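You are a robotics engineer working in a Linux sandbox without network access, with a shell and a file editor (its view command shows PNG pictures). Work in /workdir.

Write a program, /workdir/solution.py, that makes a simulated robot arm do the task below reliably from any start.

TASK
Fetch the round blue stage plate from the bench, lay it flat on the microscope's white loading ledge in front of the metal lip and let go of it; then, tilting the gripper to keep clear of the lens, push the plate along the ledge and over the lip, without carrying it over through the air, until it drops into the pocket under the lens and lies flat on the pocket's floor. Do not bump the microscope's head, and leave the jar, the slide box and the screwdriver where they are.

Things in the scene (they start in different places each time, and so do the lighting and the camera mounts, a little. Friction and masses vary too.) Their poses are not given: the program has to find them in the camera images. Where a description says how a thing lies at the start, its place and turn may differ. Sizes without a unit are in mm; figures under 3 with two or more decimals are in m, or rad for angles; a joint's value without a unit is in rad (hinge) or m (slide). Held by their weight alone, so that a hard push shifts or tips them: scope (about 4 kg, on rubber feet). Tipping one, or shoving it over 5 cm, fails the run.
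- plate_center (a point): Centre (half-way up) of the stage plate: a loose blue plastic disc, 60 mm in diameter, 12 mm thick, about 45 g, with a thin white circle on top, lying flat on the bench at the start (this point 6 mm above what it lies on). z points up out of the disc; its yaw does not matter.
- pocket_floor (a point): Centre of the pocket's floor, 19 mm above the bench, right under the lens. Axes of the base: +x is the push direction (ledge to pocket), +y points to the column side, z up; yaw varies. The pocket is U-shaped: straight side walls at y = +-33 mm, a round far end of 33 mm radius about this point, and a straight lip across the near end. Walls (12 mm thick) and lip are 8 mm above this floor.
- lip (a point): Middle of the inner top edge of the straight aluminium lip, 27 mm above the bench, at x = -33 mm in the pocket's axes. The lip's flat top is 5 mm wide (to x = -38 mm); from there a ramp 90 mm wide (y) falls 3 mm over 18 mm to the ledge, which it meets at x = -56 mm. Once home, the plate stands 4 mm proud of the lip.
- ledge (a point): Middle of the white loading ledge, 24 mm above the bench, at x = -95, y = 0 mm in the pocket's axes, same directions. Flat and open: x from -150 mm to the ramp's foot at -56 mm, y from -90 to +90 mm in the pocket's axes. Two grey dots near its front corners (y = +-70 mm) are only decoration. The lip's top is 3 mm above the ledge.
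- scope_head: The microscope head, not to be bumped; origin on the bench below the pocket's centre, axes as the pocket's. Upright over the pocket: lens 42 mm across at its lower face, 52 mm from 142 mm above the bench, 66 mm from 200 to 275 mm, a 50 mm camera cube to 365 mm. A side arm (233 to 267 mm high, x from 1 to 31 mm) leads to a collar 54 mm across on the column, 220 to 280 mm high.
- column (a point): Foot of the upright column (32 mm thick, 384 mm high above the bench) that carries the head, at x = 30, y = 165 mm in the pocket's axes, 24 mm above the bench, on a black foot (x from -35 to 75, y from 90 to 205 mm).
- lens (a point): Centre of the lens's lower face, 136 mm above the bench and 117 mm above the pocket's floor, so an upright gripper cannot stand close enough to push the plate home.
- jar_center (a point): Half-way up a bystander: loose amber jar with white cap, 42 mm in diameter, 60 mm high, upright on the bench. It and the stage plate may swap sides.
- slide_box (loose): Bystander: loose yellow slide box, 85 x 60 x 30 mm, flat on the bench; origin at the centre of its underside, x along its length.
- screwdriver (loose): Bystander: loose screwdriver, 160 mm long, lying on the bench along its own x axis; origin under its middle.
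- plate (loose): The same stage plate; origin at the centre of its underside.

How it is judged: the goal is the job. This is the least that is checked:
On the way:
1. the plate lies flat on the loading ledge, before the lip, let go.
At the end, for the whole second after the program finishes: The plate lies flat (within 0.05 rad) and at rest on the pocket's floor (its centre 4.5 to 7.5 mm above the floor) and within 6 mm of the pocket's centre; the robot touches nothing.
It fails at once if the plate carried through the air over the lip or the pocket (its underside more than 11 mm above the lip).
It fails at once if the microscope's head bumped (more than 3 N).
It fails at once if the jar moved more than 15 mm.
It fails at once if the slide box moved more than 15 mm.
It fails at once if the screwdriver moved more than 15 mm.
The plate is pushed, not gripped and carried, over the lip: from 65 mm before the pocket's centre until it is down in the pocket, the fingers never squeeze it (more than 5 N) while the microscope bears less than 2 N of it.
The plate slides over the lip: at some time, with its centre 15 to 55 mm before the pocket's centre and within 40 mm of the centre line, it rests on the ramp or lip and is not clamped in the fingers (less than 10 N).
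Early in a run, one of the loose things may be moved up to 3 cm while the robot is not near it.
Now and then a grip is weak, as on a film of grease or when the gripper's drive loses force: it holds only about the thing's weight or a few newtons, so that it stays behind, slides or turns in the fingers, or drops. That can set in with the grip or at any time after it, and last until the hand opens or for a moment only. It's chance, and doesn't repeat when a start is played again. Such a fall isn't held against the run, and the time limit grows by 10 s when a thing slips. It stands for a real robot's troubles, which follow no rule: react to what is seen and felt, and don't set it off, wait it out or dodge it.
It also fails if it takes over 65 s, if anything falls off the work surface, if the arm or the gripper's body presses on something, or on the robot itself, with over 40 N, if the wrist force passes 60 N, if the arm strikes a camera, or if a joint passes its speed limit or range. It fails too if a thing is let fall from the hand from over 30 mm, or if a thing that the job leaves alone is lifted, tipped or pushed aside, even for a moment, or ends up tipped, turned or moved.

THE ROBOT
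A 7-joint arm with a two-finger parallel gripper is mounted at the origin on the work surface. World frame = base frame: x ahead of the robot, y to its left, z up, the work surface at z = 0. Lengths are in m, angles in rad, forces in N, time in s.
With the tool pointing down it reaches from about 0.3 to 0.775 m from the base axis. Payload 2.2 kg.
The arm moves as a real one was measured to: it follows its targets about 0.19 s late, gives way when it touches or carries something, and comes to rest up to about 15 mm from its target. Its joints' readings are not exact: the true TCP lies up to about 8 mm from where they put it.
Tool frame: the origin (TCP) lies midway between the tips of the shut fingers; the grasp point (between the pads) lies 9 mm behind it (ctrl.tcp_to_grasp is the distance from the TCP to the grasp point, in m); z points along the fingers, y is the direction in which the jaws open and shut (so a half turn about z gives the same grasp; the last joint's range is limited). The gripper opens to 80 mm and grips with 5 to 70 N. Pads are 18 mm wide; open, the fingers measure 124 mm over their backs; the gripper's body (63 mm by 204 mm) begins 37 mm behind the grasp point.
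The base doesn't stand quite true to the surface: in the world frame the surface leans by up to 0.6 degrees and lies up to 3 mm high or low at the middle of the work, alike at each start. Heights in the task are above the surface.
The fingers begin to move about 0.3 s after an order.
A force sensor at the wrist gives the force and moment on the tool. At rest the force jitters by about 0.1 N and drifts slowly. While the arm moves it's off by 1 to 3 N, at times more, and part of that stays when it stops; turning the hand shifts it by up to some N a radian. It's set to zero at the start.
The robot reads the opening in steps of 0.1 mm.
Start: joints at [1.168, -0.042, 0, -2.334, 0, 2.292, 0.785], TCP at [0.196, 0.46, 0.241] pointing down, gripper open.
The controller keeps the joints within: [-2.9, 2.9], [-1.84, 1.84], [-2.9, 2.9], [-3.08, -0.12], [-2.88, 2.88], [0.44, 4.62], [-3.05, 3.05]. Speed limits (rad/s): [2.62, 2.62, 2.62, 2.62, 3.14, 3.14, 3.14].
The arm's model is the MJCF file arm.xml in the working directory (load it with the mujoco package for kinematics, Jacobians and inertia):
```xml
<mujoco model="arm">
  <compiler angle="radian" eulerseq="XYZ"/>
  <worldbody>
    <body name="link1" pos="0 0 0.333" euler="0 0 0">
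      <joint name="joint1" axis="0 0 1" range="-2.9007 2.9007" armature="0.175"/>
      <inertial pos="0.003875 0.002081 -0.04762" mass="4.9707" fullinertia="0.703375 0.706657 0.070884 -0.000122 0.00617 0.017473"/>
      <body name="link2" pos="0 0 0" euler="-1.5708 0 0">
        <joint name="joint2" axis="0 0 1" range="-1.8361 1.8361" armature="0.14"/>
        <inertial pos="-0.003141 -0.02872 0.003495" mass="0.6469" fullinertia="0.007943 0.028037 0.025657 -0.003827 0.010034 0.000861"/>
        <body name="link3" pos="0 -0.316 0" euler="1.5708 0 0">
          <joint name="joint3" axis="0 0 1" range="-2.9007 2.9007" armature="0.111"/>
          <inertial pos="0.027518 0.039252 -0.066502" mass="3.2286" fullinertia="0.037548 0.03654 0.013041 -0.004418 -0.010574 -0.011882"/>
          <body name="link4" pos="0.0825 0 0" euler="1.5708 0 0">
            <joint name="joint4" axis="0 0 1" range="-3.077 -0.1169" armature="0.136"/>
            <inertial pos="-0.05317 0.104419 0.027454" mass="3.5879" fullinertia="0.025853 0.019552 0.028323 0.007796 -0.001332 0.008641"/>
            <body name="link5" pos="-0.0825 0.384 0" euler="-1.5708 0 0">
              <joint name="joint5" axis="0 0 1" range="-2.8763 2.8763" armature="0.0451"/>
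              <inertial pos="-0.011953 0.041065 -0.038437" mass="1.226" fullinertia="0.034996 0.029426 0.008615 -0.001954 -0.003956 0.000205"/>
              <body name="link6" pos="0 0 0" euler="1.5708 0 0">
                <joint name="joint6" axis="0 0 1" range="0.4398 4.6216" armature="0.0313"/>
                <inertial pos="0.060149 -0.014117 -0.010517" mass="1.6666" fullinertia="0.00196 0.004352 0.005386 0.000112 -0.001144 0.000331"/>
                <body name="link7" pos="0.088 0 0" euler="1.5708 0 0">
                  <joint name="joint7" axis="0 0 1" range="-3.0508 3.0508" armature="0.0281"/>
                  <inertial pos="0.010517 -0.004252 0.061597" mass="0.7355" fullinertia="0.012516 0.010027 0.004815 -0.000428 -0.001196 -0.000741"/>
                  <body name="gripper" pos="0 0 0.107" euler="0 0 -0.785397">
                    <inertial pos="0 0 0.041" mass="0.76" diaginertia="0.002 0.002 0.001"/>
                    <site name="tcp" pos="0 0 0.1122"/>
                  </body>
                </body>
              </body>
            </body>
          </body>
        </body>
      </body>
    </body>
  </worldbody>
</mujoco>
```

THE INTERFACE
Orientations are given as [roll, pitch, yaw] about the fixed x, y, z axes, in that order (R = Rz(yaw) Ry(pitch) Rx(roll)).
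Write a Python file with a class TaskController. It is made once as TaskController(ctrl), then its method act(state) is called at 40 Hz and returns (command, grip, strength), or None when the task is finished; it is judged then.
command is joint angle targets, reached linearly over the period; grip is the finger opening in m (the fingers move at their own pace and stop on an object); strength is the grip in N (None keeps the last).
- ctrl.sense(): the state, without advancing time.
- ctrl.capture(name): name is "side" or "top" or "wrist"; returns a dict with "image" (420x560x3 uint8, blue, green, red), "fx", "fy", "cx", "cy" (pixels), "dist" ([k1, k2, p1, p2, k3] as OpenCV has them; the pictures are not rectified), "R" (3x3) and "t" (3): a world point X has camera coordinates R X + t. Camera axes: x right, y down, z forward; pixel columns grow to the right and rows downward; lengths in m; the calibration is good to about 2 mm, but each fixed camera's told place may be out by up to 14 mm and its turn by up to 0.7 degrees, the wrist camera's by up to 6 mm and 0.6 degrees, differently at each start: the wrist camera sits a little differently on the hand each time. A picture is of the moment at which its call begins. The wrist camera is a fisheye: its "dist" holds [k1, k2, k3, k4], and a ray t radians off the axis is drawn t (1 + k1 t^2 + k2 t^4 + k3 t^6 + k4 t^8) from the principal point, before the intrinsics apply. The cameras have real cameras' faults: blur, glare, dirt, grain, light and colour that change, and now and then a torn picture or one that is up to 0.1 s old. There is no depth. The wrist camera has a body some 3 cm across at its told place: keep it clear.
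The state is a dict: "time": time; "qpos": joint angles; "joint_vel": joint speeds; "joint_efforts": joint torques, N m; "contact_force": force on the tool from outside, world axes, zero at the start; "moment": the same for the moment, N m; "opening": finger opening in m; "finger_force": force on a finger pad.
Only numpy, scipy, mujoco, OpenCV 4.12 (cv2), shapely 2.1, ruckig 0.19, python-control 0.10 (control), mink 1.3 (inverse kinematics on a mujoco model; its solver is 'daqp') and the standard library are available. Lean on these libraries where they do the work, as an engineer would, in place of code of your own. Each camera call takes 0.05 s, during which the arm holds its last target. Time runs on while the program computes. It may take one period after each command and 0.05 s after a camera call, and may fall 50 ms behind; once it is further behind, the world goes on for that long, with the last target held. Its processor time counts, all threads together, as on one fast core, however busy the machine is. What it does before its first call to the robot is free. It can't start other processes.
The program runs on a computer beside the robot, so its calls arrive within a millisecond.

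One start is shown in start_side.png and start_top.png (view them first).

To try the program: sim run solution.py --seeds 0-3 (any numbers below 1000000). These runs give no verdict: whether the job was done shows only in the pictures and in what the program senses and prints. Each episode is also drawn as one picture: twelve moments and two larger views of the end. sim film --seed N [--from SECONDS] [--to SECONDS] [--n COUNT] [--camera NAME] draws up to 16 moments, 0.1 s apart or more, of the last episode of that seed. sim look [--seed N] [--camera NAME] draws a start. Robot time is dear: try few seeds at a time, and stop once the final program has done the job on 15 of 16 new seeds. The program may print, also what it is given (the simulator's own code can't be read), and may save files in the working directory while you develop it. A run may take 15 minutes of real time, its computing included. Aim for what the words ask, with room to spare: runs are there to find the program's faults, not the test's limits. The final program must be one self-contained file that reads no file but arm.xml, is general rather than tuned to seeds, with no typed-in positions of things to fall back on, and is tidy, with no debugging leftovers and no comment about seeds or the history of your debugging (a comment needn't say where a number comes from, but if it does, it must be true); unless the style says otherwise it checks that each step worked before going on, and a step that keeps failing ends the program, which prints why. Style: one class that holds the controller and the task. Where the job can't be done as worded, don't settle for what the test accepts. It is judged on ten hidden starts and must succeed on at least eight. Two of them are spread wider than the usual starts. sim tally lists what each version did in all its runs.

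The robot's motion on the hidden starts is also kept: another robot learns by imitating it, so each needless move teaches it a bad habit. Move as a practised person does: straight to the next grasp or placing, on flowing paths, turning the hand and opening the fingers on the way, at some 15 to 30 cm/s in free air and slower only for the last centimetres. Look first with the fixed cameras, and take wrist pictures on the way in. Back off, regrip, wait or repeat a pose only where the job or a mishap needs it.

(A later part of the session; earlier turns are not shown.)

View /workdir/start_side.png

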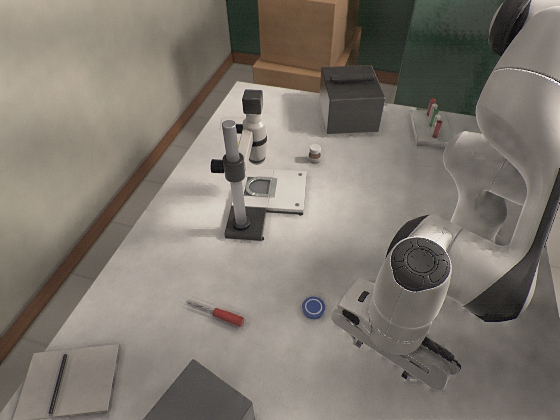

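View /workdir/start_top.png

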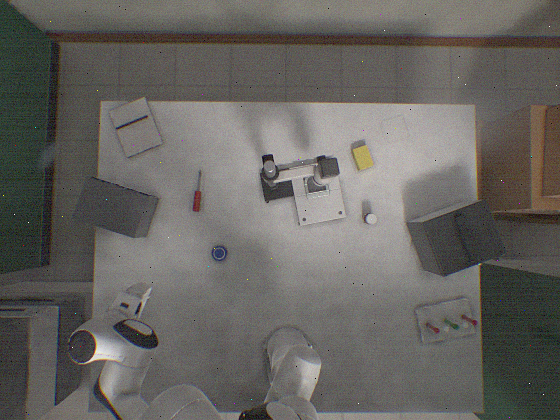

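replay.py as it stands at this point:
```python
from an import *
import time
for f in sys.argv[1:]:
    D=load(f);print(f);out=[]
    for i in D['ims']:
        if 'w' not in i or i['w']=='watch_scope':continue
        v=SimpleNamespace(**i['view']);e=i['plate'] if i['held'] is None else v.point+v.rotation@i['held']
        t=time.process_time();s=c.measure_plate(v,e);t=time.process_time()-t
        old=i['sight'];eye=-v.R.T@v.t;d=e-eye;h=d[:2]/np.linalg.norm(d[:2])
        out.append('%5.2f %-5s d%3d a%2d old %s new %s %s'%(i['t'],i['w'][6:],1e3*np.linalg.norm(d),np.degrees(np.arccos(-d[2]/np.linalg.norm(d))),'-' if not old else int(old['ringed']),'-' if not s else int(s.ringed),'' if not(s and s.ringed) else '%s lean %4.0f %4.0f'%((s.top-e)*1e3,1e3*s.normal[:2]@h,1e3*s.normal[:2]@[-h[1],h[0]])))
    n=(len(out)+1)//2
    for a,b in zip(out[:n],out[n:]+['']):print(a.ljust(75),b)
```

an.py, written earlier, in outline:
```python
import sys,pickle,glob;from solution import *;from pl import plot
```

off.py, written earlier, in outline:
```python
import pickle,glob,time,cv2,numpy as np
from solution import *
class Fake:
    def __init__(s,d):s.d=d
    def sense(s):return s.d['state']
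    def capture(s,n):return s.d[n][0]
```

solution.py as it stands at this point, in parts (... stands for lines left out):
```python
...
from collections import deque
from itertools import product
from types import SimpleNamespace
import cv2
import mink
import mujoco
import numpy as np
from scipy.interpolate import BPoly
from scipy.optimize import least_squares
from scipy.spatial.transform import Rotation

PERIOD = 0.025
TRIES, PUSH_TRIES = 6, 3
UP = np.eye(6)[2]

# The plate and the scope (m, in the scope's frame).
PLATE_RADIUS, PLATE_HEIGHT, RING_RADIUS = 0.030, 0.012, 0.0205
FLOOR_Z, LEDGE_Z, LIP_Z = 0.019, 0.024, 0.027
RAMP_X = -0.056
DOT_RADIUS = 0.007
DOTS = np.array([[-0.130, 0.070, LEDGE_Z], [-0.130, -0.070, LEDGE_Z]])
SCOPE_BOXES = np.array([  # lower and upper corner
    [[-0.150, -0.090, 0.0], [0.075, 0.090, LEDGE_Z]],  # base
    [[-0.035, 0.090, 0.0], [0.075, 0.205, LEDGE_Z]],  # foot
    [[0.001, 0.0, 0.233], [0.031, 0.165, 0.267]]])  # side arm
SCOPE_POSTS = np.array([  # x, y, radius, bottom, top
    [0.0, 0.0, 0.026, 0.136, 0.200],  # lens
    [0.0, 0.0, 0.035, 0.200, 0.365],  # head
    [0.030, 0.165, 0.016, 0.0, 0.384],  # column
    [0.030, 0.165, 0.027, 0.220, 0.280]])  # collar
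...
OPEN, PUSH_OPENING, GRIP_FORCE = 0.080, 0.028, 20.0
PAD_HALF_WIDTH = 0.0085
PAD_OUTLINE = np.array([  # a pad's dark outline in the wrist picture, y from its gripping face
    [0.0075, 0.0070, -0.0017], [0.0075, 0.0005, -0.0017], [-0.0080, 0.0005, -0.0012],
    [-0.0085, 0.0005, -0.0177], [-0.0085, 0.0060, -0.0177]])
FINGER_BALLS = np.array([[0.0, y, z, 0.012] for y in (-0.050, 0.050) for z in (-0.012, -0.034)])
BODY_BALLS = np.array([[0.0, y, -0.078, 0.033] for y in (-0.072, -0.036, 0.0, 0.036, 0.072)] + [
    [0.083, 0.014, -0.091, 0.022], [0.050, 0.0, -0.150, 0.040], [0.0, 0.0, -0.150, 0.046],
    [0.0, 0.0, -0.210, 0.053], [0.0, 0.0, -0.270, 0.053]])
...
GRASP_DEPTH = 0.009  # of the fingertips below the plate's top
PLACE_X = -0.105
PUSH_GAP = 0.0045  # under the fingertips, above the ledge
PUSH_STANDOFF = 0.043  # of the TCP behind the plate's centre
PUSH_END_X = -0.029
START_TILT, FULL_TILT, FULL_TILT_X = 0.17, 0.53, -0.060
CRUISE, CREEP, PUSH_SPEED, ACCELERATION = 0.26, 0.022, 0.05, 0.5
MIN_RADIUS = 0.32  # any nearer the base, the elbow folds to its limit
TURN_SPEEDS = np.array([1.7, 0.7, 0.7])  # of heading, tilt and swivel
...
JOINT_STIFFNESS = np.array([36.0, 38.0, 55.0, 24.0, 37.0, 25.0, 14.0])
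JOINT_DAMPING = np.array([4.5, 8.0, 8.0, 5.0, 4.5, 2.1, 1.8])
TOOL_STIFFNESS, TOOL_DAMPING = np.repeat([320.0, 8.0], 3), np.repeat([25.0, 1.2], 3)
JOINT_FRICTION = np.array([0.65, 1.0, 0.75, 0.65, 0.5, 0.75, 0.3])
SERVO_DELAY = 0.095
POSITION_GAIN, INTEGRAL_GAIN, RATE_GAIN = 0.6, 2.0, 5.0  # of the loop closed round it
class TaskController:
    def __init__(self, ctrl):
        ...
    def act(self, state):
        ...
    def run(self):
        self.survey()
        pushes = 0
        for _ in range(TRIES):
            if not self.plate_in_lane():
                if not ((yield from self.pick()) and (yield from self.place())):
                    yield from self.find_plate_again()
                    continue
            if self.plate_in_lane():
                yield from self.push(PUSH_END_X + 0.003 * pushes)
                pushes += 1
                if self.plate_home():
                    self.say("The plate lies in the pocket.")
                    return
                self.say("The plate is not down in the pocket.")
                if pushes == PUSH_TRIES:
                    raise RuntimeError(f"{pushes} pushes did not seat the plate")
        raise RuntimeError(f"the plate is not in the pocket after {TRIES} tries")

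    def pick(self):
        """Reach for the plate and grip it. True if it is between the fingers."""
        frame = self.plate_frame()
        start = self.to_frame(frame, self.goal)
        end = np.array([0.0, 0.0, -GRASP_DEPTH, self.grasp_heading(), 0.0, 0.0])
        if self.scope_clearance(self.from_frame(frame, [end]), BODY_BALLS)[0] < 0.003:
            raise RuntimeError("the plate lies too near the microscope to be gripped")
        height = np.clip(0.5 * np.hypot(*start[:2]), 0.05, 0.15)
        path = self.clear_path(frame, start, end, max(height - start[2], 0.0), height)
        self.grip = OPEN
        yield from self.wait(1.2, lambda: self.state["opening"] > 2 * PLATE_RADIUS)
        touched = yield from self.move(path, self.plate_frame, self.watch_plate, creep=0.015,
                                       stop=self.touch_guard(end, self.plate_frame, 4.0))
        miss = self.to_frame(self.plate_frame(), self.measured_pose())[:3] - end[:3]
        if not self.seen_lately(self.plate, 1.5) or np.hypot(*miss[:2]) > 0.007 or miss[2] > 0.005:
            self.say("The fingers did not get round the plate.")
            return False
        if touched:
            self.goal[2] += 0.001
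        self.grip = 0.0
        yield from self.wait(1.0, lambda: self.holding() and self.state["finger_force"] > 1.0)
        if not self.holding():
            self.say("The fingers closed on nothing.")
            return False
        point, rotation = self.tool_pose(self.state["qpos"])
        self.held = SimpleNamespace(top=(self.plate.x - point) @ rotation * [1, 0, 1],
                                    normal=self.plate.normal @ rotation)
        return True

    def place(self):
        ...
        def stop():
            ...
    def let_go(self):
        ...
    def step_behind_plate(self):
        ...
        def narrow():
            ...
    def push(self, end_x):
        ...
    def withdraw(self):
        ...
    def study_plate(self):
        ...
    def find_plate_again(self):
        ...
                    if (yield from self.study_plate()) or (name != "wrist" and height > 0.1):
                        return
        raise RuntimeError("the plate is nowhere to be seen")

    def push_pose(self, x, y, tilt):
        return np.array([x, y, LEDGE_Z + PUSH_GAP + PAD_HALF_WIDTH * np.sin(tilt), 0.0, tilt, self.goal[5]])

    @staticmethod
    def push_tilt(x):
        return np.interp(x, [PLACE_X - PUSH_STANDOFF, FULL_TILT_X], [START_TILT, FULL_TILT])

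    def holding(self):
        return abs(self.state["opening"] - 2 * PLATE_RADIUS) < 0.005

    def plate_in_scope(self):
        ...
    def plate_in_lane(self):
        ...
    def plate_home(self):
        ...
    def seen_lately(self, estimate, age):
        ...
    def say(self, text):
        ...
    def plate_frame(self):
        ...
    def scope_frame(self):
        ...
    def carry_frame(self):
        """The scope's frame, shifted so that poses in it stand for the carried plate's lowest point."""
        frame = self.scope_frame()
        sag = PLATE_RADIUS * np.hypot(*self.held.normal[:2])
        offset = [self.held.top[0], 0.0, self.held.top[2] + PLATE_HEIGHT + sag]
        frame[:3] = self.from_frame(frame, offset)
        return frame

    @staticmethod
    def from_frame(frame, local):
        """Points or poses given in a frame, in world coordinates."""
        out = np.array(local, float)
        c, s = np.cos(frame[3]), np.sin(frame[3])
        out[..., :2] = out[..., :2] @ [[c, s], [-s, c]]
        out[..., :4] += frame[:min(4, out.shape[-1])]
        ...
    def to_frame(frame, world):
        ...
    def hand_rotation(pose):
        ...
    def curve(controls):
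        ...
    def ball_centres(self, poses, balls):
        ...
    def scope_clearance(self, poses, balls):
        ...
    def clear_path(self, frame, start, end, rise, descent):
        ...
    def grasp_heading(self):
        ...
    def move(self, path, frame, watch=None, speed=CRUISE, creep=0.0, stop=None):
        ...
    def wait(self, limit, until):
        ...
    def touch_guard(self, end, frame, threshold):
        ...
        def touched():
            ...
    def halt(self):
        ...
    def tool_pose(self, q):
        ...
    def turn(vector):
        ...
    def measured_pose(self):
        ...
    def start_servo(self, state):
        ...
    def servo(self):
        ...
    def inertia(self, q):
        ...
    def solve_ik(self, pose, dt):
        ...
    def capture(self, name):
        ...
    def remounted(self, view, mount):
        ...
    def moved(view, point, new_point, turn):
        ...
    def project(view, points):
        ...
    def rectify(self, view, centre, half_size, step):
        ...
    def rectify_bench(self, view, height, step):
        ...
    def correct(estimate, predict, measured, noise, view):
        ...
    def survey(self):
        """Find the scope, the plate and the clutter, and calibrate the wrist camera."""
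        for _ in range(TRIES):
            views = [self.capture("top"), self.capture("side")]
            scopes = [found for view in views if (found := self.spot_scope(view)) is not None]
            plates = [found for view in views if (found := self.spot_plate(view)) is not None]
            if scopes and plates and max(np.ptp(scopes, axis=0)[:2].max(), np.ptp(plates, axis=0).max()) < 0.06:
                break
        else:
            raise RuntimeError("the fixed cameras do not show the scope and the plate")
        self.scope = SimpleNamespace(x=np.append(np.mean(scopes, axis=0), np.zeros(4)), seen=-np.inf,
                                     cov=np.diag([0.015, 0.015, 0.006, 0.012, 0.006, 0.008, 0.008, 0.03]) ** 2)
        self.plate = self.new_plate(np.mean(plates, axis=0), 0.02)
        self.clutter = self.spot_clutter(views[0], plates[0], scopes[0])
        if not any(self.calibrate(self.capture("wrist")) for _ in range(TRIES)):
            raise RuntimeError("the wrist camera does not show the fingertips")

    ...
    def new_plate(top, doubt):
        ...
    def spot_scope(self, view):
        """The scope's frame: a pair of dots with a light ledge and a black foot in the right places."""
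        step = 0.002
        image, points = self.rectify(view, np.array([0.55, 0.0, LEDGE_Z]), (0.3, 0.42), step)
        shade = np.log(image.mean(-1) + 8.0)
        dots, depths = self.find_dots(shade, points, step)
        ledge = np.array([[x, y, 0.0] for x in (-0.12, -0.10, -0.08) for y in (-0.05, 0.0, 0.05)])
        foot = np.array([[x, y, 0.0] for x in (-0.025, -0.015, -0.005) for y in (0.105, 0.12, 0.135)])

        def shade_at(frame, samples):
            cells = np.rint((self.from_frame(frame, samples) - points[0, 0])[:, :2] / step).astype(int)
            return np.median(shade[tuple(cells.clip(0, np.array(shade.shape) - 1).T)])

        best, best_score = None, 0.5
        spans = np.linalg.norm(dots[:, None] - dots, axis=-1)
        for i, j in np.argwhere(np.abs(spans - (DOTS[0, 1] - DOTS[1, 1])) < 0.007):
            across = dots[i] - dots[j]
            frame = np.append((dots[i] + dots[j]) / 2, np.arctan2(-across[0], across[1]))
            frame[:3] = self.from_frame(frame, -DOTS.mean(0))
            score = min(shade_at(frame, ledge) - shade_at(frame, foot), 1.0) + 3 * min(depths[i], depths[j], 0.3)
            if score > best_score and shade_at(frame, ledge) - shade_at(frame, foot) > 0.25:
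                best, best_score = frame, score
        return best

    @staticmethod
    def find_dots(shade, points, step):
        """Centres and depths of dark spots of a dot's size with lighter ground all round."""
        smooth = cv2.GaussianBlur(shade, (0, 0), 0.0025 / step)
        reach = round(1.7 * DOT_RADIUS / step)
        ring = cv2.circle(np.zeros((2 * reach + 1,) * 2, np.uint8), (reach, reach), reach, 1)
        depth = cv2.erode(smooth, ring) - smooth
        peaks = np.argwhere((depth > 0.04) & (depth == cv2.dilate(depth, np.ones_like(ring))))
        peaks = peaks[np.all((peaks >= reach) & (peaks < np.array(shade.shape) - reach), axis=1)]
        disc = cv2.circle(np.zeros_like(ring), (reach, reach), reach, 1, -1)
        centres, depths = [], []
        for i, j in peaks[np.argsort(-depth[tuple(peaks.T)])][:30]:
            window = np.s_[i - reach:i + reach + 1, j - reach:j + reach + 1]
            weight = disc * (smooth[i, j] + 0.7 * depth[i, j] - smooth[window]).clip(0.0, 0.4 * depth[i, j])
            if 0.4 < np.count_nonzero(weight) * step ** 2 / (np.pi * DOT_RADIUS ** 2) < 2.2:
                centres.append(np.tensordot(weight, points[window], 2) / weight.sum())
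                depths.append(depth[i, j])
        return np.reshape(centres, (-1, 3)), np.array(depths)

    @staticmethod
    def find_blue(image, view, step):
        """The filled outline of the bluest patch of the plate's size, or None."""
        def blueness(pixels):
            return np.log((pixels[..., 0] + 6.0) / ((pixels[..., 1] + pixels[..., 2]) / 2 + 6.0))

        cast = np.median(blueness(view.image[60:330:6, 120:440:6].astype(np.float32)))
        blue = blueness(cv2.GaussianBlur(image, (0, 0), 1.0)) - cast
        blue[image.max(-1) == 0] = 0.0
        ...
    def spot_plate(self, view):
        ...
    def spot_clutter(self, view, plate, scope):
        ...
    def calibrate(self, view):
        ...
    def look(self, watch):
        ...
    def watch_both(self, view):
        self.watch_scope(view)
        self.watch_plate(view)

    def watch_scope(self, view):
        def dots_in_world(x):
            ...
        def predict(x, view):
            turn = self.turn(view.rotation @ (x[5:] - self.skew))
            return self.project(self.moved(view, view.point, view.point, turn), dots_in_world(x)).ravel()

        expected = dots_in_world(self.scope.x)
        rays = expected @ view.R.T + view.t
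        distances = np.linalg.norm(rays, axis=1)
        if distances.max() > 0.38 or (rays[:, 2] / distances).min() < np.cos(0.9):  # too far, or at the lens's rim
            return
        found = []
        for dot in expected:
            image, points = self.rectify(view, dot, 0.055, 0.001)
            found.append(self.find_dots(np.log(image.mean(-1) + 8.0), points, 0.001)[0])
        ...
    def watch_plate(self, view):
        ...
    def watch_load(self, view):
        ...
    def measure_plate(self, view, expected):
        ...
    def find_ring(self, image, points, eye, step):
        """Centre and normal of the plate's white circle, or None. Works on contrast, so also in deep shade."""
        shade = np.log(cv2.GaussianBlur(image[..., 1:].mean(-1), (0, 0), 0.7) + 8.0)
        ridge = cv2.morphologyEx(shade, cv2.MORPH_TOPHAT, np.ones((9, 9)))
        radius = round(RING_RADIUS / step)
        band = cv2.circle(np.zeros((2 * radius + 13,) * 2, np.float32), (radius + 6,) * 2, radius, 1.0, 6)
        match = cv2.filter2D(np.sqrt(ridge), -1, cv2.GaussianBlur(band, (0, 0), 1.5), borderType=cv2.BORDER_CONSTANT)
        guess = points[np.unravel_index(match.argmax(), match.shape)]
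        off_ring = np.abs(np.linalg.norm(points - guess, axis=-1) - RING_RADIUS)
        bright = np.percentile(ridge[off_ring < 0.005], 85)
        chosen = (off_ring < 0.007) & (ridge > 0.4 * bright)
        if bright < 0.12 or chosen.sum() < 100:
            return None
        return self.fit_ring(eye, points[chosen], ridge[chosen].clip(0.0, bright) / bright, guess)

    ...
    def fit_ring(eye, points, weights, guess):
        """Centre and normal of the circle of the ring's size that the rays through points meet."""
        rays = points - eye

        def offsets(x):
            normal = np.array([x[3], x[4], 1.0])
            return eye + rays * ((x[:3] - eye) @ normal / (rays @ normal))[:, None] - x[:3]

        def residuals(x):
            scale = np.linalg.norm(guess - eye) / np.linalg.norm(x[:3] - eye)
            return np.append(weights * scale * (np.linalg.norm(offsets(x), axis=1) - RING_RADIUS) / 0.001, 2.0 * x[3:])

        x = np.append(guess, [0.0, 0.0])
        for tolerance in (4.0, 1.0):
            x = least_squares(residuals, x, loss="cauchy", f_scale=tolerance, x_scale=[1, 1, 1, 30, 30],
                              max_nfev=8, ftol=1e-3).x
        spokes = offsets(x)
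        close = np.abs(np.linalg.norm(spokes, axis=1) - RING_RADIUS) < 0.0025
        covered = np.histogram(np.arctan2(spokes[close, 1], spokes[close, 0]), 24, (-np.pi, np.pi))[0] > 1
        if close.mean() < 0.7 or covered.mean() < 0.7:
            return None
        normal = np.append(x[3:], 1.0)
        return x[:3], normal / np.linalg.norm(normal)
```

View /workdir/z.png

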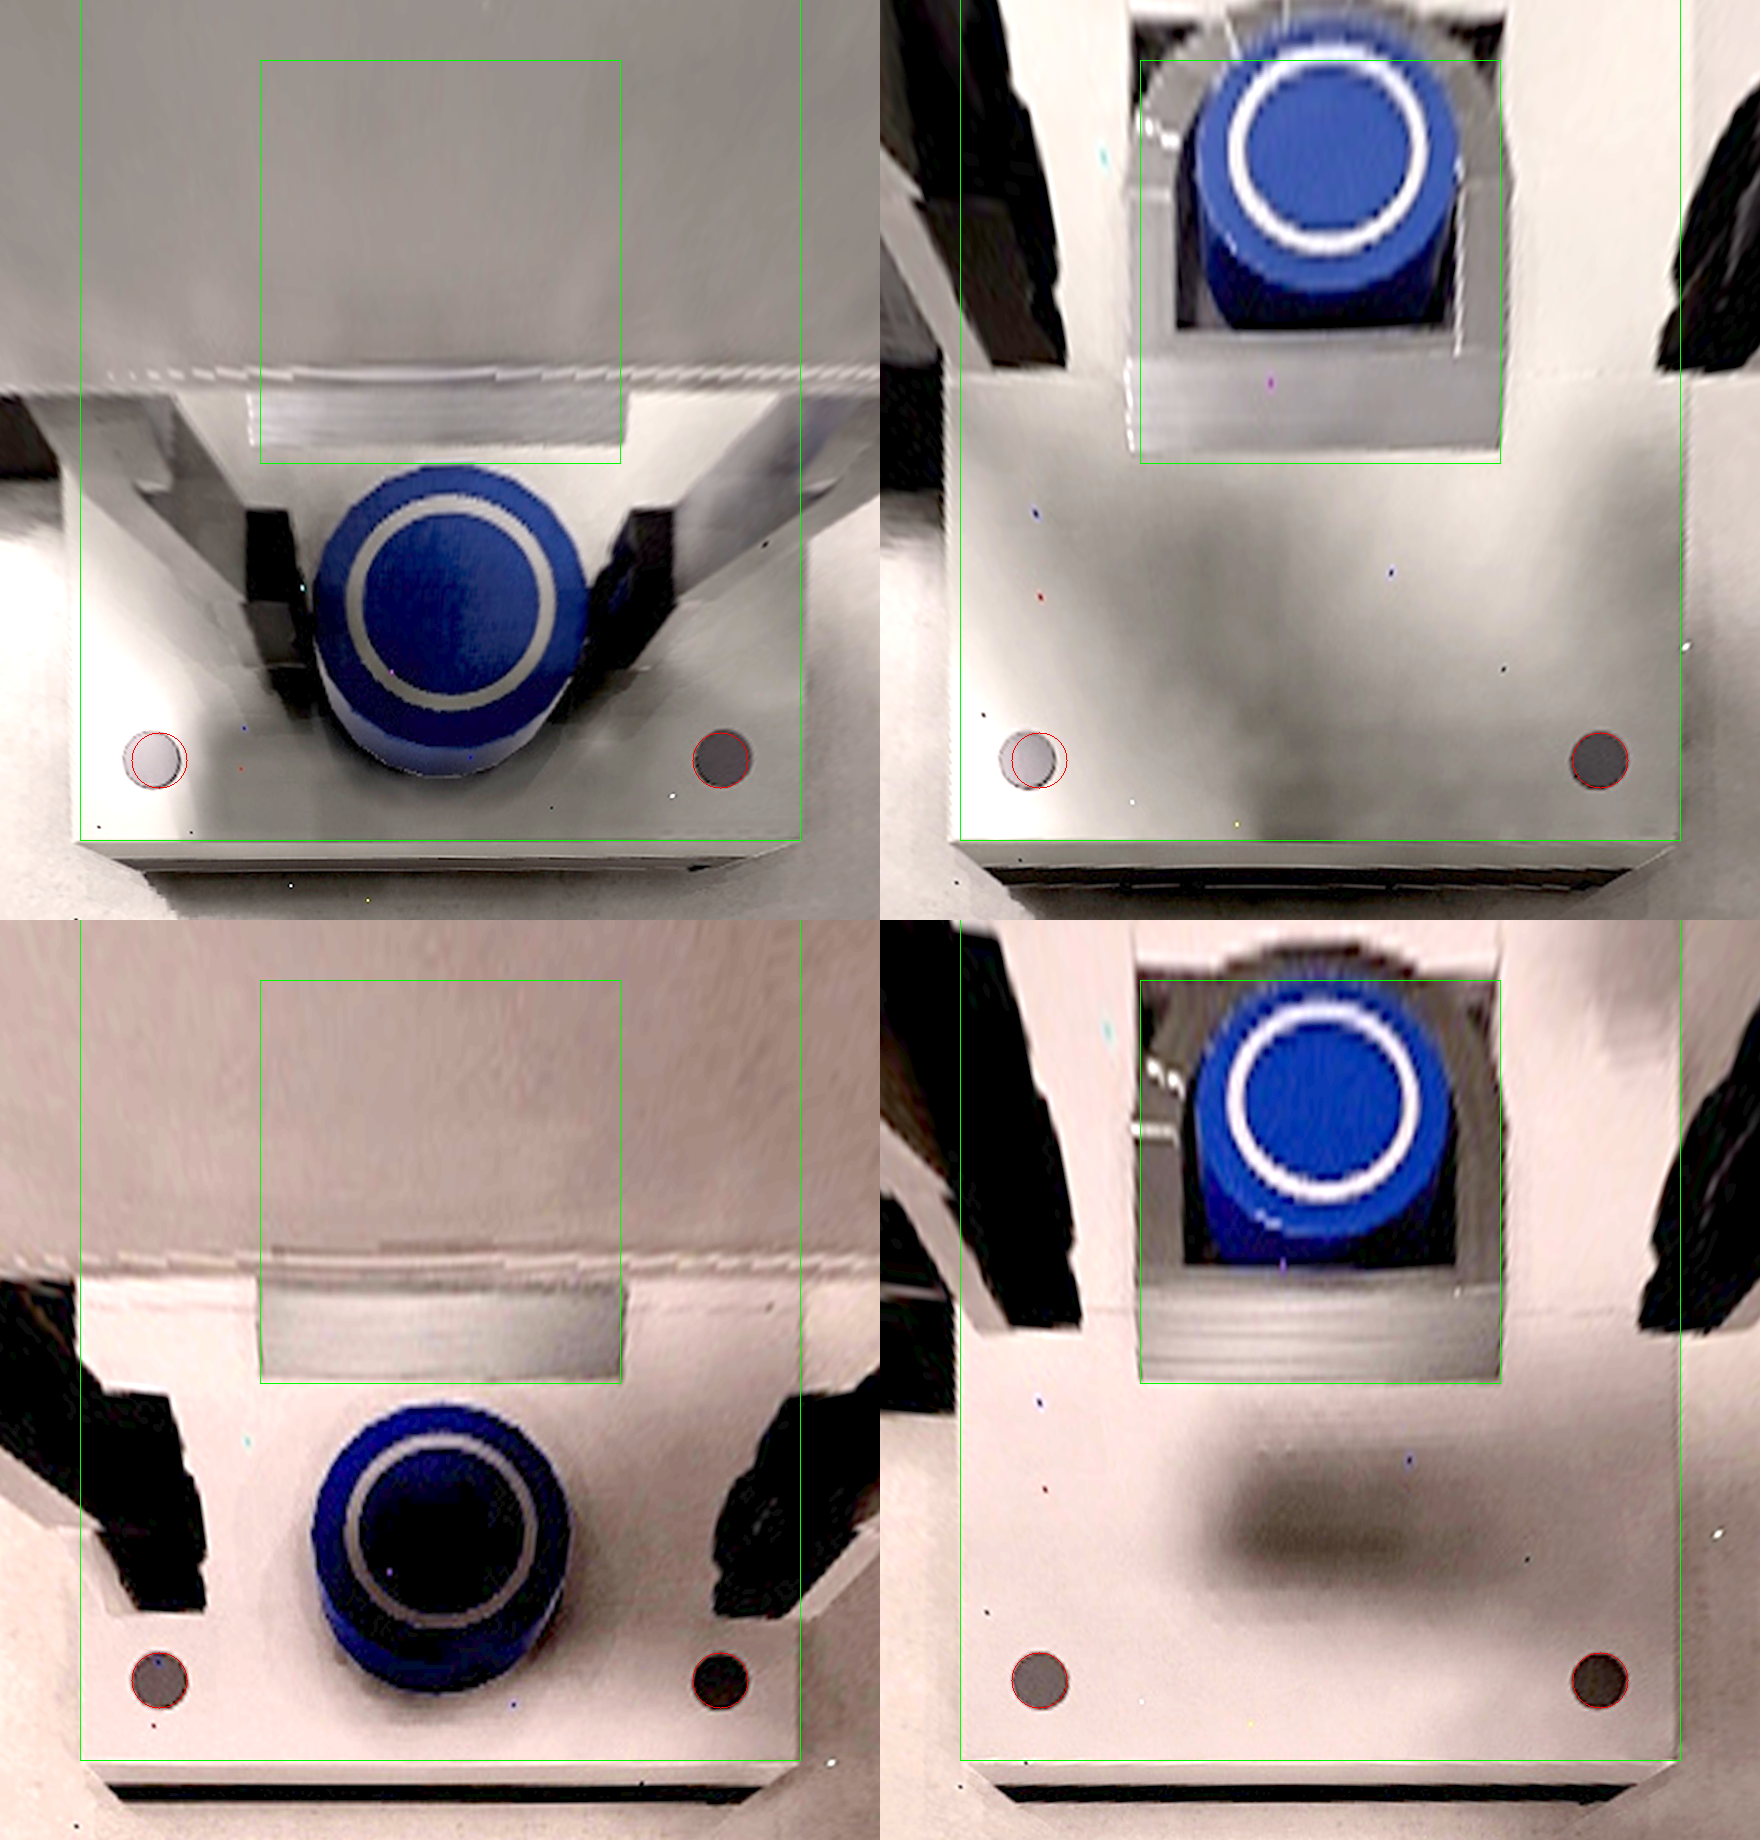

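```bash
cd /workdir; python - <<'E'
s=open('solution.py').read()
def rep(a,b,n=1):
    global s
    assert s.count(a)>=1,a
    s=s.replace(a,b)
a=s.index("    def find_dots");b=s.index("    @staticmethod\n    def find_blue")
s=s[:a]+'''    def find_dots(shade, points, step):
        """Centres and scores of dot-sized circles, found by their rims because their faces can glare."""
        smooth = cv2.GaussianBlur(shade, (0, 0), 0.8)
        slopes = np.array([cv2.Sobel(smooth, -1, 0, 1), cv2.Sobel(smooth, -1, 1, 0)])
        steepness = np.hypot(*slopes)
        slopes /= steepness + 2.0 * np.median(steepness) + 0.04
        reach = round(1.6 * DOT_RADIUS / step)
        spokes = np.mgrid[-reach:reach + 1, -reach:reach + 1]
        radii = np.hypot(*spokes) + 1e-9
        rim = np.exp(-0.5 * ((radii - DOT_RADIUS / step) / 0.8) ** 2)
        score = sum(cv2.filter2D(slope, -1, spoke / radii * rim / rim.sum()) for slope, spoke in zip(slopes, spokes))
        peaks = np.argwhere((score > 0.25) & (score == cv2.dilate(score, np.ones(rim.shape))))
        peaks = peaks[np.all((peaks >= reach) & (peaks < np.array(shade.shape) - reach), axis=1)]
        peaks = peaks[np.argsort(-score[tuple(peaks.T)])][:40]
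        centres = []
        for i, j in peaks:
            window = np.s_[i - 2:i + 3, j - 2:j + 3]
            weight = (score[window] - 0.75 * score[i, j]).clip(0.0)
            centres.append(np.tensordot(weight, points[window], 2) / weight.sum())
        return np.reshape(centres, (-1, 3)), score[tuple(peaks.T)]

'''+s[b:]
rep("dots, depths = self.find_dots","dots, marks = self.find_dots")
rep("""            score = min(shade_at(frame, ledge) - shade_at(frame, foot), 1.0) + 3 * min(depths[i], depths[j], 0.3)
            if score > best_score and shade_at(frame, ledge) - shade_at(frame, foot) > 0.25:
""","""            contrast = shade_at(frame, ledge) - shade_at(frame, foot)
            score = min(contrast, 0.8) + marks[i] + marks[j]
            if contrast > 0.25 and score > best_score:
""")
rep("None, 0.5\n","None, 0.0\n")
rep("""            found.append(self.find_dots(np.log(image.mean(-1) + 8.0), points, 0.001)[0])""","""            centres, marks = self.find_dots(np.log(image.mean(-1) + 8.0), points, 0.001)
            found.append(centres[marks > 0.7 * marks.max(initial=0.0)])""")
rep("ridge > 0.4 * bright","ridge > 0.25 * bright");rep("covered.mean() < 0.7","covered.mean() < 0.6")
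rep("""        rays = points - eye

""","""        rays = points - eye
        sight = (guess - eye) * [1, 1, 0] / np.linalg.norm((guess - eye)[:2])
        unstretch = np.eye(3) - RING_STRETCH * np.outer(sight, sight)

""")
rep("return eye + rays * ((x[:3] - eye) @ normal / (rays @ normal))[:, None] - x[:3]","return (eye + rays * ((x[:3] - eye) @ normal / (rays @ normal))[:, None] - x[:3]) @ unstretch")
rep("FLOOR_Z, LEDGE_Z","RING_STRETCH = 0.03  # the white circle looks this much longer along the line of sight than across it\nFLOOR_Z, LEDGE_Z")
open('solution.py','w').write(s)
E
python replay.py data/run_1799215311707.pkl | cut -c1-160
cat > dots.py <<'E'
from an import *
import off
R=[]
for f in off.fs:
    d=pickle.load(open(f,'rb'));r=[]
    for n in('top','side'):
      for k in (0,1):
        v=SimpleNamespace(**d[n][k]);S=c.spot_scope(v);r.append(S)
        if S is None:print('miss',f,n);continue
        im,p=c.rectify(v,np.array([.55,0,.024]),(.3,.42),.002);D,m=c.find_dots(np.log(im.mean(-1)+8),p,.002)
        rk=[np.linalg.norm(D-x,axis=1).argmin() for x in c.from_frame(S,DOTS)];R.append((max(rk),m[rk].min()))
    print(np.ptp([x for x in r if x is not None],axis=0)*1e3,end=' ')
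print('\nworst rank, min score',np.max(R,0)[0],'%.2f'%np.min(R,0)[1])
for f in sys.argv[1:]:
    D=load(f);print(f)
    for i in D['ims']:
        if 'w' not in i or i['w']=='watch_plate' or i['t']>13:continue
        v=SimpleNamespace(**i['view']);o=''
        for dot in c.from_frame(i['scope'][:4],DOTS):
            im,p=c.rectify(v,dot,.055,.001);X,m=c.find_dots(np.log(im.mean(-1)+8),p,.001)
            o+=' | '+' '.join('%s%.2f'%((x-dot)[:2]*1e3,k) for x,k in zip(X[:2],m)).ljust(45)
        print('%.2f'%i['t'],int(i['sok']),o)
E
python dots.py data/run_1799215315546.pkl
```

```text
data/run_1799215311707.pkl
 3.11 plate d415 a52 old - new -                                             8.41 load  d118 a42 old - new 1 [0.1 0.  0.1] lean   23  -21
 3.41 plate d353 a46 old - new -                                             8.63 load  d118 a42 old - new - 
 3.71 plate d287 a39 old - new -                                             8.83 load  d118 a42 old - new 1 [0.1 0.1 1.2] lean  -40  -38
 4.01 plate d242 a37 old 1 new 1 [ 0.2 -1.5 -1.4] lean  -19  -27             9.56 both  d119 a42 old - new 1 [0.3 0.1 0.4] lean  -17  -20
 4.31 plate d181 a31 old 1 new 0                                             9.76 both  d119 a42 old - new 1 [0.4 0.1 0.2] lean  -17  -17
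 4.61 plate d140 a34 old 1 new 1 [-0.1 -0.4 -0.6] lean   -7  -12             9.96 both  d132 a52 old - new 1 [ 2.2 -0.3 -0.8] lean  -46   -3
 4.81 plate d130 a37 old 1 new 1 [-0.2 -0.2 -0.3] lean    5  -17            10.16 both  d149 a59 old - new 1 [ 0.3  0.2 -0.2] lean   12    7
 7.21 load  d118 a42 old 1 new 1 [ 0.  -0.2 -0.2] lean    3  -17            11.51 both  d187 a42 old 1 new 1 [ 0.2 -0.1 -0.1] lean  -10  -10
 7.51 load  d118 a42 old 1 new 1 [ 0.1 -0.1 -0.1] lean    7  -16            11.58 both  d187 a42 old 1 new 1 [ 0.3 -0.1 -0.2] lean   -9  -11
 7.81 load  d118 a42 old 1 new 1 [ 0.1 -0.1 -0.1] lean   13  -17            16.58 both  d239 a62 old 1 new 1 [ 1.1 -0.2 -0.6] lean  -18   -8
 8.11 load  d118 a42 old - new 1 [ 0.2 -0.1 -0. ] lean   21  -16            16.66 both  d239 a62 old 1 new 1 [ 1.2 -0.3 -0.6] lean  -18   -9
[ 4.8 17.6  0.   3.9] [15.9 16.7  0.   7.5] [ 4.  16.7  0.   6.5] [ 7.1  8.8  0.  13. ] [1.7 6.5 0.  5. ] [0.8 4.9 0.  7. ] [ 4.  13.4  0.   1. ] [7.5 9.8 0.  2.6] [ 5.2 11.9  0.  12.2] [14.1 28.5  0.  11.9] [30.6  2.4  0.   3.9] [ 2.9  0.9  0.  16.7] [ 2.1 20.6  0.   1.3] [19.4  9.   0.   2.4] [118.1  65.3   0.  434.3] [20.8  0.2  0.   5.4] [11.6  8.3  0.   1.2] [14.1 20.2  0.   8.1] [4.1 8.1 0.  4.4] [ 6.  14.3  0.   2.5] [15.6 10.8  0.   4.2] [27.7  0.6  0.   4.9] [ 2.1 11.8  0.   7.5] [136.9 143.5   0.  997.8] 
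worst rank, min score 25.0 0.63
data/run_1799215315546.pkl
4.18 0  | [-2.9 12. ]0.40 [-26.4 -12.9]0.36             | [-24.5 -26. ]0.38 [-20.9  18.2]0.31          
4.38 0  | [-2.7 11.1]0.43 [-26.6  25. ]0.37             | [-24.7 -35. ]0.39 [-20.1  19.1]0.32          
4.61 0  | [-2.2 11.1]0.73 [-26.5  12.9]0.39             | [-21.7 -40. ]0.39 [-30.5  24.9]0.32          
4.91 1  | [-5.3  4. ]0.65 [-31.5  22. ]0.47             | [-10.3   4.9]0.69 [-24.2 -25.9]0.34          
5.21 1  | [-1.4  1. ]0.63 [-21.1  35.8]0.62             | [-2.7  1.1]0.75 [-32.7  27.1]0.46            
5.51 1  | [-0.1  0. ]0.81 [-30.5   9.1]0.52             | [-0.   0.1]0.81 [-29.8  33. ]0.50            
5.81 1  | [-0.  -0.2]0.74 [-28.9  -0.1]0.59             | [ 0.8 -1.1]0.84 [-30.1  24.9]0.45            
6.01 1  | [-0.2  0.7]0.72 [-28.8  -4.1]0.59             | [ 0.7 -0.4]0.82 [-31.2  42. ]0.52            
6.23 1  | [-0.1  1.7]0.66 [-29.9  -6. ]0.58             | [ 1.  -0.8]0.85 [34.5 27.1]0.56              
6.96 0  | [ 17.3 -33.5]0.63 [-30.  -7.]0.60             | [ 0.4 -0.6]0.83 [40.  18.1]0.54              
7.18 0  | [-31.  -8.]0.58 [-0.3  1.8]0.57               | [ 0.4 -0.5]0.81 [21.8 20. ]0.63              
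7.38 0  | [  1.9 -23.9]0.68 [1.3 2.2]0.62               | [ 1.5 -1.1]0.78 [37.9  7. ]0.62              
7.93 1  | [0.3 1.2]0.74 [  4.9 -37.9]0.60               | [-0.  -0.3]0.75 [19.  27.1]0.65              
8.13 1  | [-0.  1.]0.79 [-38.9  -5. ]0.58               | [ 0.5 -0. ]0.81 [20.9 38. ]0.64              
8.33 1  | [-0.3  0.9]0.79 [-38.4  -7. ]0.61             | [0.5 0.1]0.82 [40.2 38. ]0.66                
8.53 1  | [-0.4  0.9]0.78 [-38.1  -8.1]0.63             | [0.5 0.1]0.82 [23.  39.8]0.54                
8.76 1  | [-0.3  1.4]0.76 [-37.  -8.]0.61               | [0.4 0.2]0.83 [38.  39.9]0.52                
8.96 1  | [-0.5  1.6]0.73 [-36.7 -14.7]0.54             | [0.4 0. ]0.83 [-36.8   7.2]0.49              
9.16 1  | [-0.5  2. ]0.69 [-34.8 -41. ]0.53             | [ 0.3 -0.2]0.83 [-37.  37.]0.51              
9.38 0  | [-1.1  1.8]0.69 [ 41.2 -44.5]0.61             | [ 0.2 -0.3]0.85 [-35.6  33.9]0.49            
9.58 0  | [-1.8  1.4]0.68 [-34.8 -18.2]0.58             | [-0.1 -0.4]0.84 [24.9 22. ]0.49              
9.78 0  | [-2.2  1.1]0.69 [-33.7 -20.9]0.61             | [-0.4 -0.3]0.84 [35.1 23. ]0.48              
10.01 0  | [-2.3  1.1]0.72 [-31.3 -20. ]0.61             | [-0.6 -0.3]0.85 [41.3 13. ]0.39              
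10.21 1  | [-0.7  0.7]0.80 [-25.5 -19.1]0.60             | [0.2 0.3]0.87 [-23.5  20.1]0.29              
11.76 1  | [-0.4  2.9]0.71 [-31.2 -31. ]0.55             | [-0.4  0.6]0.85 [-28.   1.]0.53              
11.83 1  | [-0.4  2.9]0.72 [-30.8 -43. ]0.55             | [-0.3  0.5]0.85 [-28.3   2.8]0.53            
12.03 1  | [-0.6  2.9]0.71 [-31.3 -32.4]0.56             | [-0.2  0.4]0.85 [-28.   1.]0.52              
12.26 0  | [-0.8  2.6]0.70 [-31.9 -21. ]0.60             | [-0.3  0.1]0.84 [-31.8  19.1]0.48            
12.46 1  | [-0.7  0.5]0.69 [-28.9 -10.1]0.64             | [-0.5 -1.1]0.83 [-32.4  43. ]0.51
```

```bash
cd /workdir; python - <<'E'
s=open('solution.py').read()
def rep(a,b,n=1):
    global s
    assert s.count(a)>=1,a
    s=s.replace(a,b)
a=s.index("        rim = np.exp");b=s.index("    @staticmethod\n    def find_blue")
s=s[:a]+'''        rim = np.exp(-0.5 * ((radii - DOT_RADIUS / step) / 0.8) ** 2)
        sectors = np.floor(np.arctan2(*spokes) / (np.pi / 4) + 0.5) % 8
        fits = []
        for sector in range(8):
            arc = rim * (sectors == sector) / rim[sectors == sector].sum()
            fits.append(sum(cv2.filter2D(slope, -1, arc * spoke / radii) for slope, spoke in zip(slopes, spokes)))
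        mean = np.mean(fits, axis=0)
        score = np.min(fits, axis=0)  # the rim must show all round
        peaks = np.argwhere((score > 0.15) & (score == cv2.dilate(score, np.ones(rim.shape))))
        peaks = peaks[np.all((peaks >= reach) & (peaks < np.array(shade.shape) - reach), axis=1)]
        peaks = peaks[np.argsort(-score[tuple(peaks.T)])][:20]
        centres = []
        for i, j in peaks:
            window = np.s_[i - 3:i + 4, j - 3:j + 4]
            weight = (mean[window] - 0.8 * mean[window].max()).clip(0.0)
            centres.append(np.tensordot(weight, points[window], 2) / weight.sum())
        return np.reshape(centres, (-1, 3)), score[tuple(peaks.T)]

'''+s[b:]
rep("if close.mean() < 0.7 or","if np.average(close, weights=weights) < 0.7 or")
rep("marks > 0.7 * marks","marks > 0.6 * marks")
open('solution.py','w').write(s)
E
python replay.py data/run_1799215311707.pkl | cut -c1-160;python dots.py data/run_1799215315546.pkl; python off.py | cut -c1-20 | sort | tail -1
```

```text
data/run_1799215311707.pkl
 3.11 plate d415 a52 old - new -                                             8.41 load  d118 a42 old - new 1 [0.1 0.  0.1] lean   23  -21
 3.41 plate d353 a46 old - new -                                             8.63 load  d118 a42 old - new - 
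 3.71 plate d287 a39 old - new -                                             8.83 load  d118 a42 old - new 1 [0.1 0.1 1.2] lean  -40  -38
 4.01 plate d242 a37 old 1 new 1 [ 0.2 -1.5 -1.4] lean  -19  -27             9.56 both  d119 a42 old - new 1 [0.3 0.1 0.4] lean  -17  -20
 4.31 plate d181 a31 old 1 new 1 [ 0.  -0.8 -1.1] lean  -13  -33             9.76 both  d119 a42 old - new 1 [0.4 0.1 0.2] lean  -17  -17
 4.61 plate d140 a34 old 1 new 1 [-0.1 -0.4 -0.6] lean   -7  -12             9.96 both  d132 a52 old - new 1 [ 2.2 -0.3 -0.8] lean  -46   -3
 4.81 plate d130 a37 old 1 new 1 [-0.2 -0.2 -0.3] lean    5  -17            10.16 both  d149 a59 old - new 1 [ 0.3  0.2 -0.2] lean   12    7
 7.21 load  d118 a42 old 1 new 1 [ 0.  -0.2 -0.2] lean    3  -17            11.51 both  d187 a42 old 1 new 1 [ 0.2 -0.1 -0.1] lean  -10  -10
 7.51 load  d118 a42 old 1 new 1 [ 0.1 -0.1 -0.1] lean    7  -16            11.58 both  d187 a42 old 1 new 1 [ 0.3 -0.1 -0.2] lean   -9  -11
 7.81 load  d118 a42 old 1 new 1 [ 0.1 -0.1 -0.1] lean   13  -17            16.58 both  d239 a62 old 1 new 1 [ 1.1 -0.2 -0.6] lean  -18   -8
 8.11 load  d118 a42 old - new 1 [ 0.2 -0.1 -0. ] lean   21  -16            16.66 both  d239 a62 old 1 new 1 [ 1.2 -0.3 -0.6] lean  -18   -9
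[ 4.7 17.4  0.   1.5] [16.  16.4  0.   5.5] [ 3.9 16.6  0.   6.4] [ 7.   8.5  0.  11.1] [1.7 6.4 0.  6.2] [0.8 4.8 0.  6.3] [ 4.  13.5  0.   1.1] [7.4 9.8 0.  3.3] [ 5.1 11.6  0.  13.3] [14.1 28.5  0.  12.1] [30.5  2.3  0.   2.2] [ 2.8  0.8  0.  17.3] [ 2.  20.7  0.   1.1] [19.4  8.9  0.   2.8] [8.5 4.5 0.  8.2] [20.7  0.3  0.   4.3] [11.6  8.4  0.   0.9] [14.1 20.   0.   8.5] [4.  8.  0.  4.3] [ 6.1 14.1  0.   3.4] [15.5 11.   0.   5.7] [27.8  0.7  0.   5.4] [ 2.2 12.   0.   8.6] [ 1.3 12.3  0.  17. ] 
worst rank, min score 1.0 0.76
data/run_1799215315546.pkl
4.18 0  |                                               | [-39.    9.9]0.16                            
4.38 0  | [11.5 43.5]0.18                               | [-24.6 -34.8]0.16                            
4.61 0  | [-2.1 11.7]0.65 [-26.5  13.5]0.17             |                                              
4.91 1  | [-5.3  4.5]0.55                               | [-10.2   4.3]0.64 [-24.2 -26.6]0.21          
5.21 1  | [-1.4  0.8]0.55 [-21.7  35.7]0.46             | [-2.6  1. ]0.71 [-33.1  34.1]0.20            
5.51 1  | [-0.1  0.1]0.76 [ 25.3 -10.9]0.16             | [-0.1  0.2]0.75 [-27.6  13.1]0.28            
5.81 1  | [-0.  -0.3]0.70 [-28.9  -7.3]0.26             | [ 0.8 -1.1]0.80 [-24.4   2. ]0.34            
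6.01 1  | [-0.2  0.7]0.69 [-28.4 -12.6]0.22             | [ 0.7 -0.3]0.78 [-26.2   0.4]0.37            
6.23 1  | [-0.2  1.6]0.61 [  6.9 -43. ]0.32             | [ 1.  -0.9]0.84 [ 16.2 -26.2]0.22            
6.96 0  | [ 17.3 -33.5]0.46 [-0.5  1.6]0.45             | [ 0.4 -0.6]0.81 [-29.9  10.6]0.25            
7.18 0  | [-0.3  1.7]0.44 [ 22.6 -24.2]0.24             | [ 0.4 -0.6]0.80 [-30.5   2.2]0.25            
7.38 0  | [1.3 2.2]0.57 [ -3.7 -24.5]0.36               | [ 1.5 -1.1]0.75 [-32.2   3.7]0.30            
7.93 1  | [0.3 1.2]0.63 [  4.4 -38.1]0.32               | [-0.  -0.3]0.66 [-18.1  36.2]0.23            
8.13 1  | [-0.  1.]0.76 [-39.3 -14.6]0.23               | [0.4 0. ]0.80 [-38.7   4.3]0.35              
8.33 1  | [-0.3  0.9]0.76 [-38.5 -14.6]0.23             | [0.4 0. ]0.81 [-37.5   3.9]0.28              
8.53 1  | [-0.4  0.9]0.74 [-38.2  -8.2]0.22             | [0.5 0. ]0.80 [-36.7   8.7]0.37              
8.76 1  | [-0.3  1.3]0.72 [ 35.3 -28.1]0.22             | [0.4 0.2]0.81 [-37.    6.4]0.33              
8.96 1  | [-0.5  1.7]0.64 [-35.8 -25.8]0.22             | [0.4 0. ]0.82 [-36.5   8.1]0.32              
9.16 1  | [-0.5  2. ]0.58 [-34.7 -42.7]0.15             | [ 0.3 -0.2]0.79 [-2.9 20.1]0.22              
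9.38 0  | [-1.2  1.7]0.65 [-34.  -41.9]0.17             | [ 0.2 -0.3]0.83 [13.7 21.4]0.32              
9.58 0  | [-1.7  1.5]0.62 [-34.1 -13.5]0.27             | [-0.1 -0.3]0.82 [24.7 22.3]0.35              
9.78 0  | [-2.2  1.1]0.59 [-33.3 -15.2]0.31             | [-0.4 -0.3]0.83 [-33.2  13.1]0.28            
10.01 0  | [-2.3  1.1]0.55 [ 10.  -43.3]0.20             | [-0.6 -0.3]0.82 [41.7 11.6]0.28              
10.21 1  | [-0.7  0.7]0.77 [-25.6 -19.5]0.23             | [0.2 0.2]0.85                                
11.76 1  | [-0.5  2.8]0.56 [-31.    0.6]0.22             | [-0.4  0.5]0.82 [-28.4   0.5]0.34            
11.83 1  | [-0.5  2.8]0.59 [-31.2  -0.1]0.23             | [-0.3  0.5]0.82 [-28.5   0.1]0.33            
12.03 1  | [-0.6  2.8]0.56 [-31.3  -0.1]0.26             | [-0.1  0.3]0.83 [-28.6  -0.1]0.38            
12.26 0  | [-0.9  2.6]0.64 [-28.6   1.3]0.31             | [-0.3  0.1]0.84 [-29.5   0. ]0.32            
12.46 1  | [-0.8  0.4]0.67 [ 28.4 -41.2]0.31             | [-0.5 -1.1]0.81 [-32.3  34.1]0.31            
0.20 0.00 0.000 [649
```

```bash
cd /workdir; python - <<'E'
s=open('solution.py').read()
def rep(a,b,n=1):
    global s
    assert s.count(a)>=1,a
    s=s.replace(a,b)
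rep("score > 0.15)","score > 0.28)")
a=s.index("        for _ in range(TRIES):\n            views");b=s.index("        self.scope = SimpleNamespace(x=np.append")
s=s[:a]+'''        for attempt in range(TRIES):
            views = [self.capture("top"), self.capture("side")]
            scopes = self.agreed([self.spot_scope(view) for view in views])
            plates = self.agreed([self.spot_plate(view) for view in views])
            if min(len(scopes), len(plates)) >= (2 if attempt == 0 else 1):
                break
        else:
            raise RuntimeError("the fixed cameras do not show the scope and the plate")
'''+s[b:]
rep('''    @staticmethod
    def new_plate''','''    @staticmethod
    def agreed(sightings):
        """The sightings that agree with the first there is."""
        found = [sighting for sighting in sightings if sighting is not None]
        return [sighting for sighting in found if np.abs(sighting - found[0]).max() < 0.06]

    @staticmethod
    def new_plate''')
open('solution.py','w').write(s)
E
cat > ov.py <<'E'
from an import *
import off
o=[]
k,d=off.mk(off.fs[3])
for n,(x0,y0) in (('side',(310,230)),('top',(30,250))):
    v=SimpleNamespace(**d[n][0]);im=cv2.resize(v.image[y0:y0+170,x0:x0+170],None,fx=5,fy=5,interpolation=cv2.INTER_CUBIC);im=(255*(im/np.percentile(im,99)).clip(0,1)).astype('u1')
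    B=np.vstack([BODY_BALLS,FINGER_BALLS])
    for p,b in zip(k.ball_centres(k.goal[None],B)[0],B):
        u=k.project(v,p);r=b[3]*v.fx/(v.R@p+v.t)[2];cv2.circle(im,tuple(((u-[x0,y0])*5).astype(int)),int(r*5),(0,255,0))
    o.append(im)
cv2.imwrite('z.png',np.hstack(o))
E
python ov.py; sim film --seed 4 --from 6.2 --to 11 --n 8 --camera side
```

View /workdir/z.png

```text
picture: /workdir/pics/part_0_4.png
```

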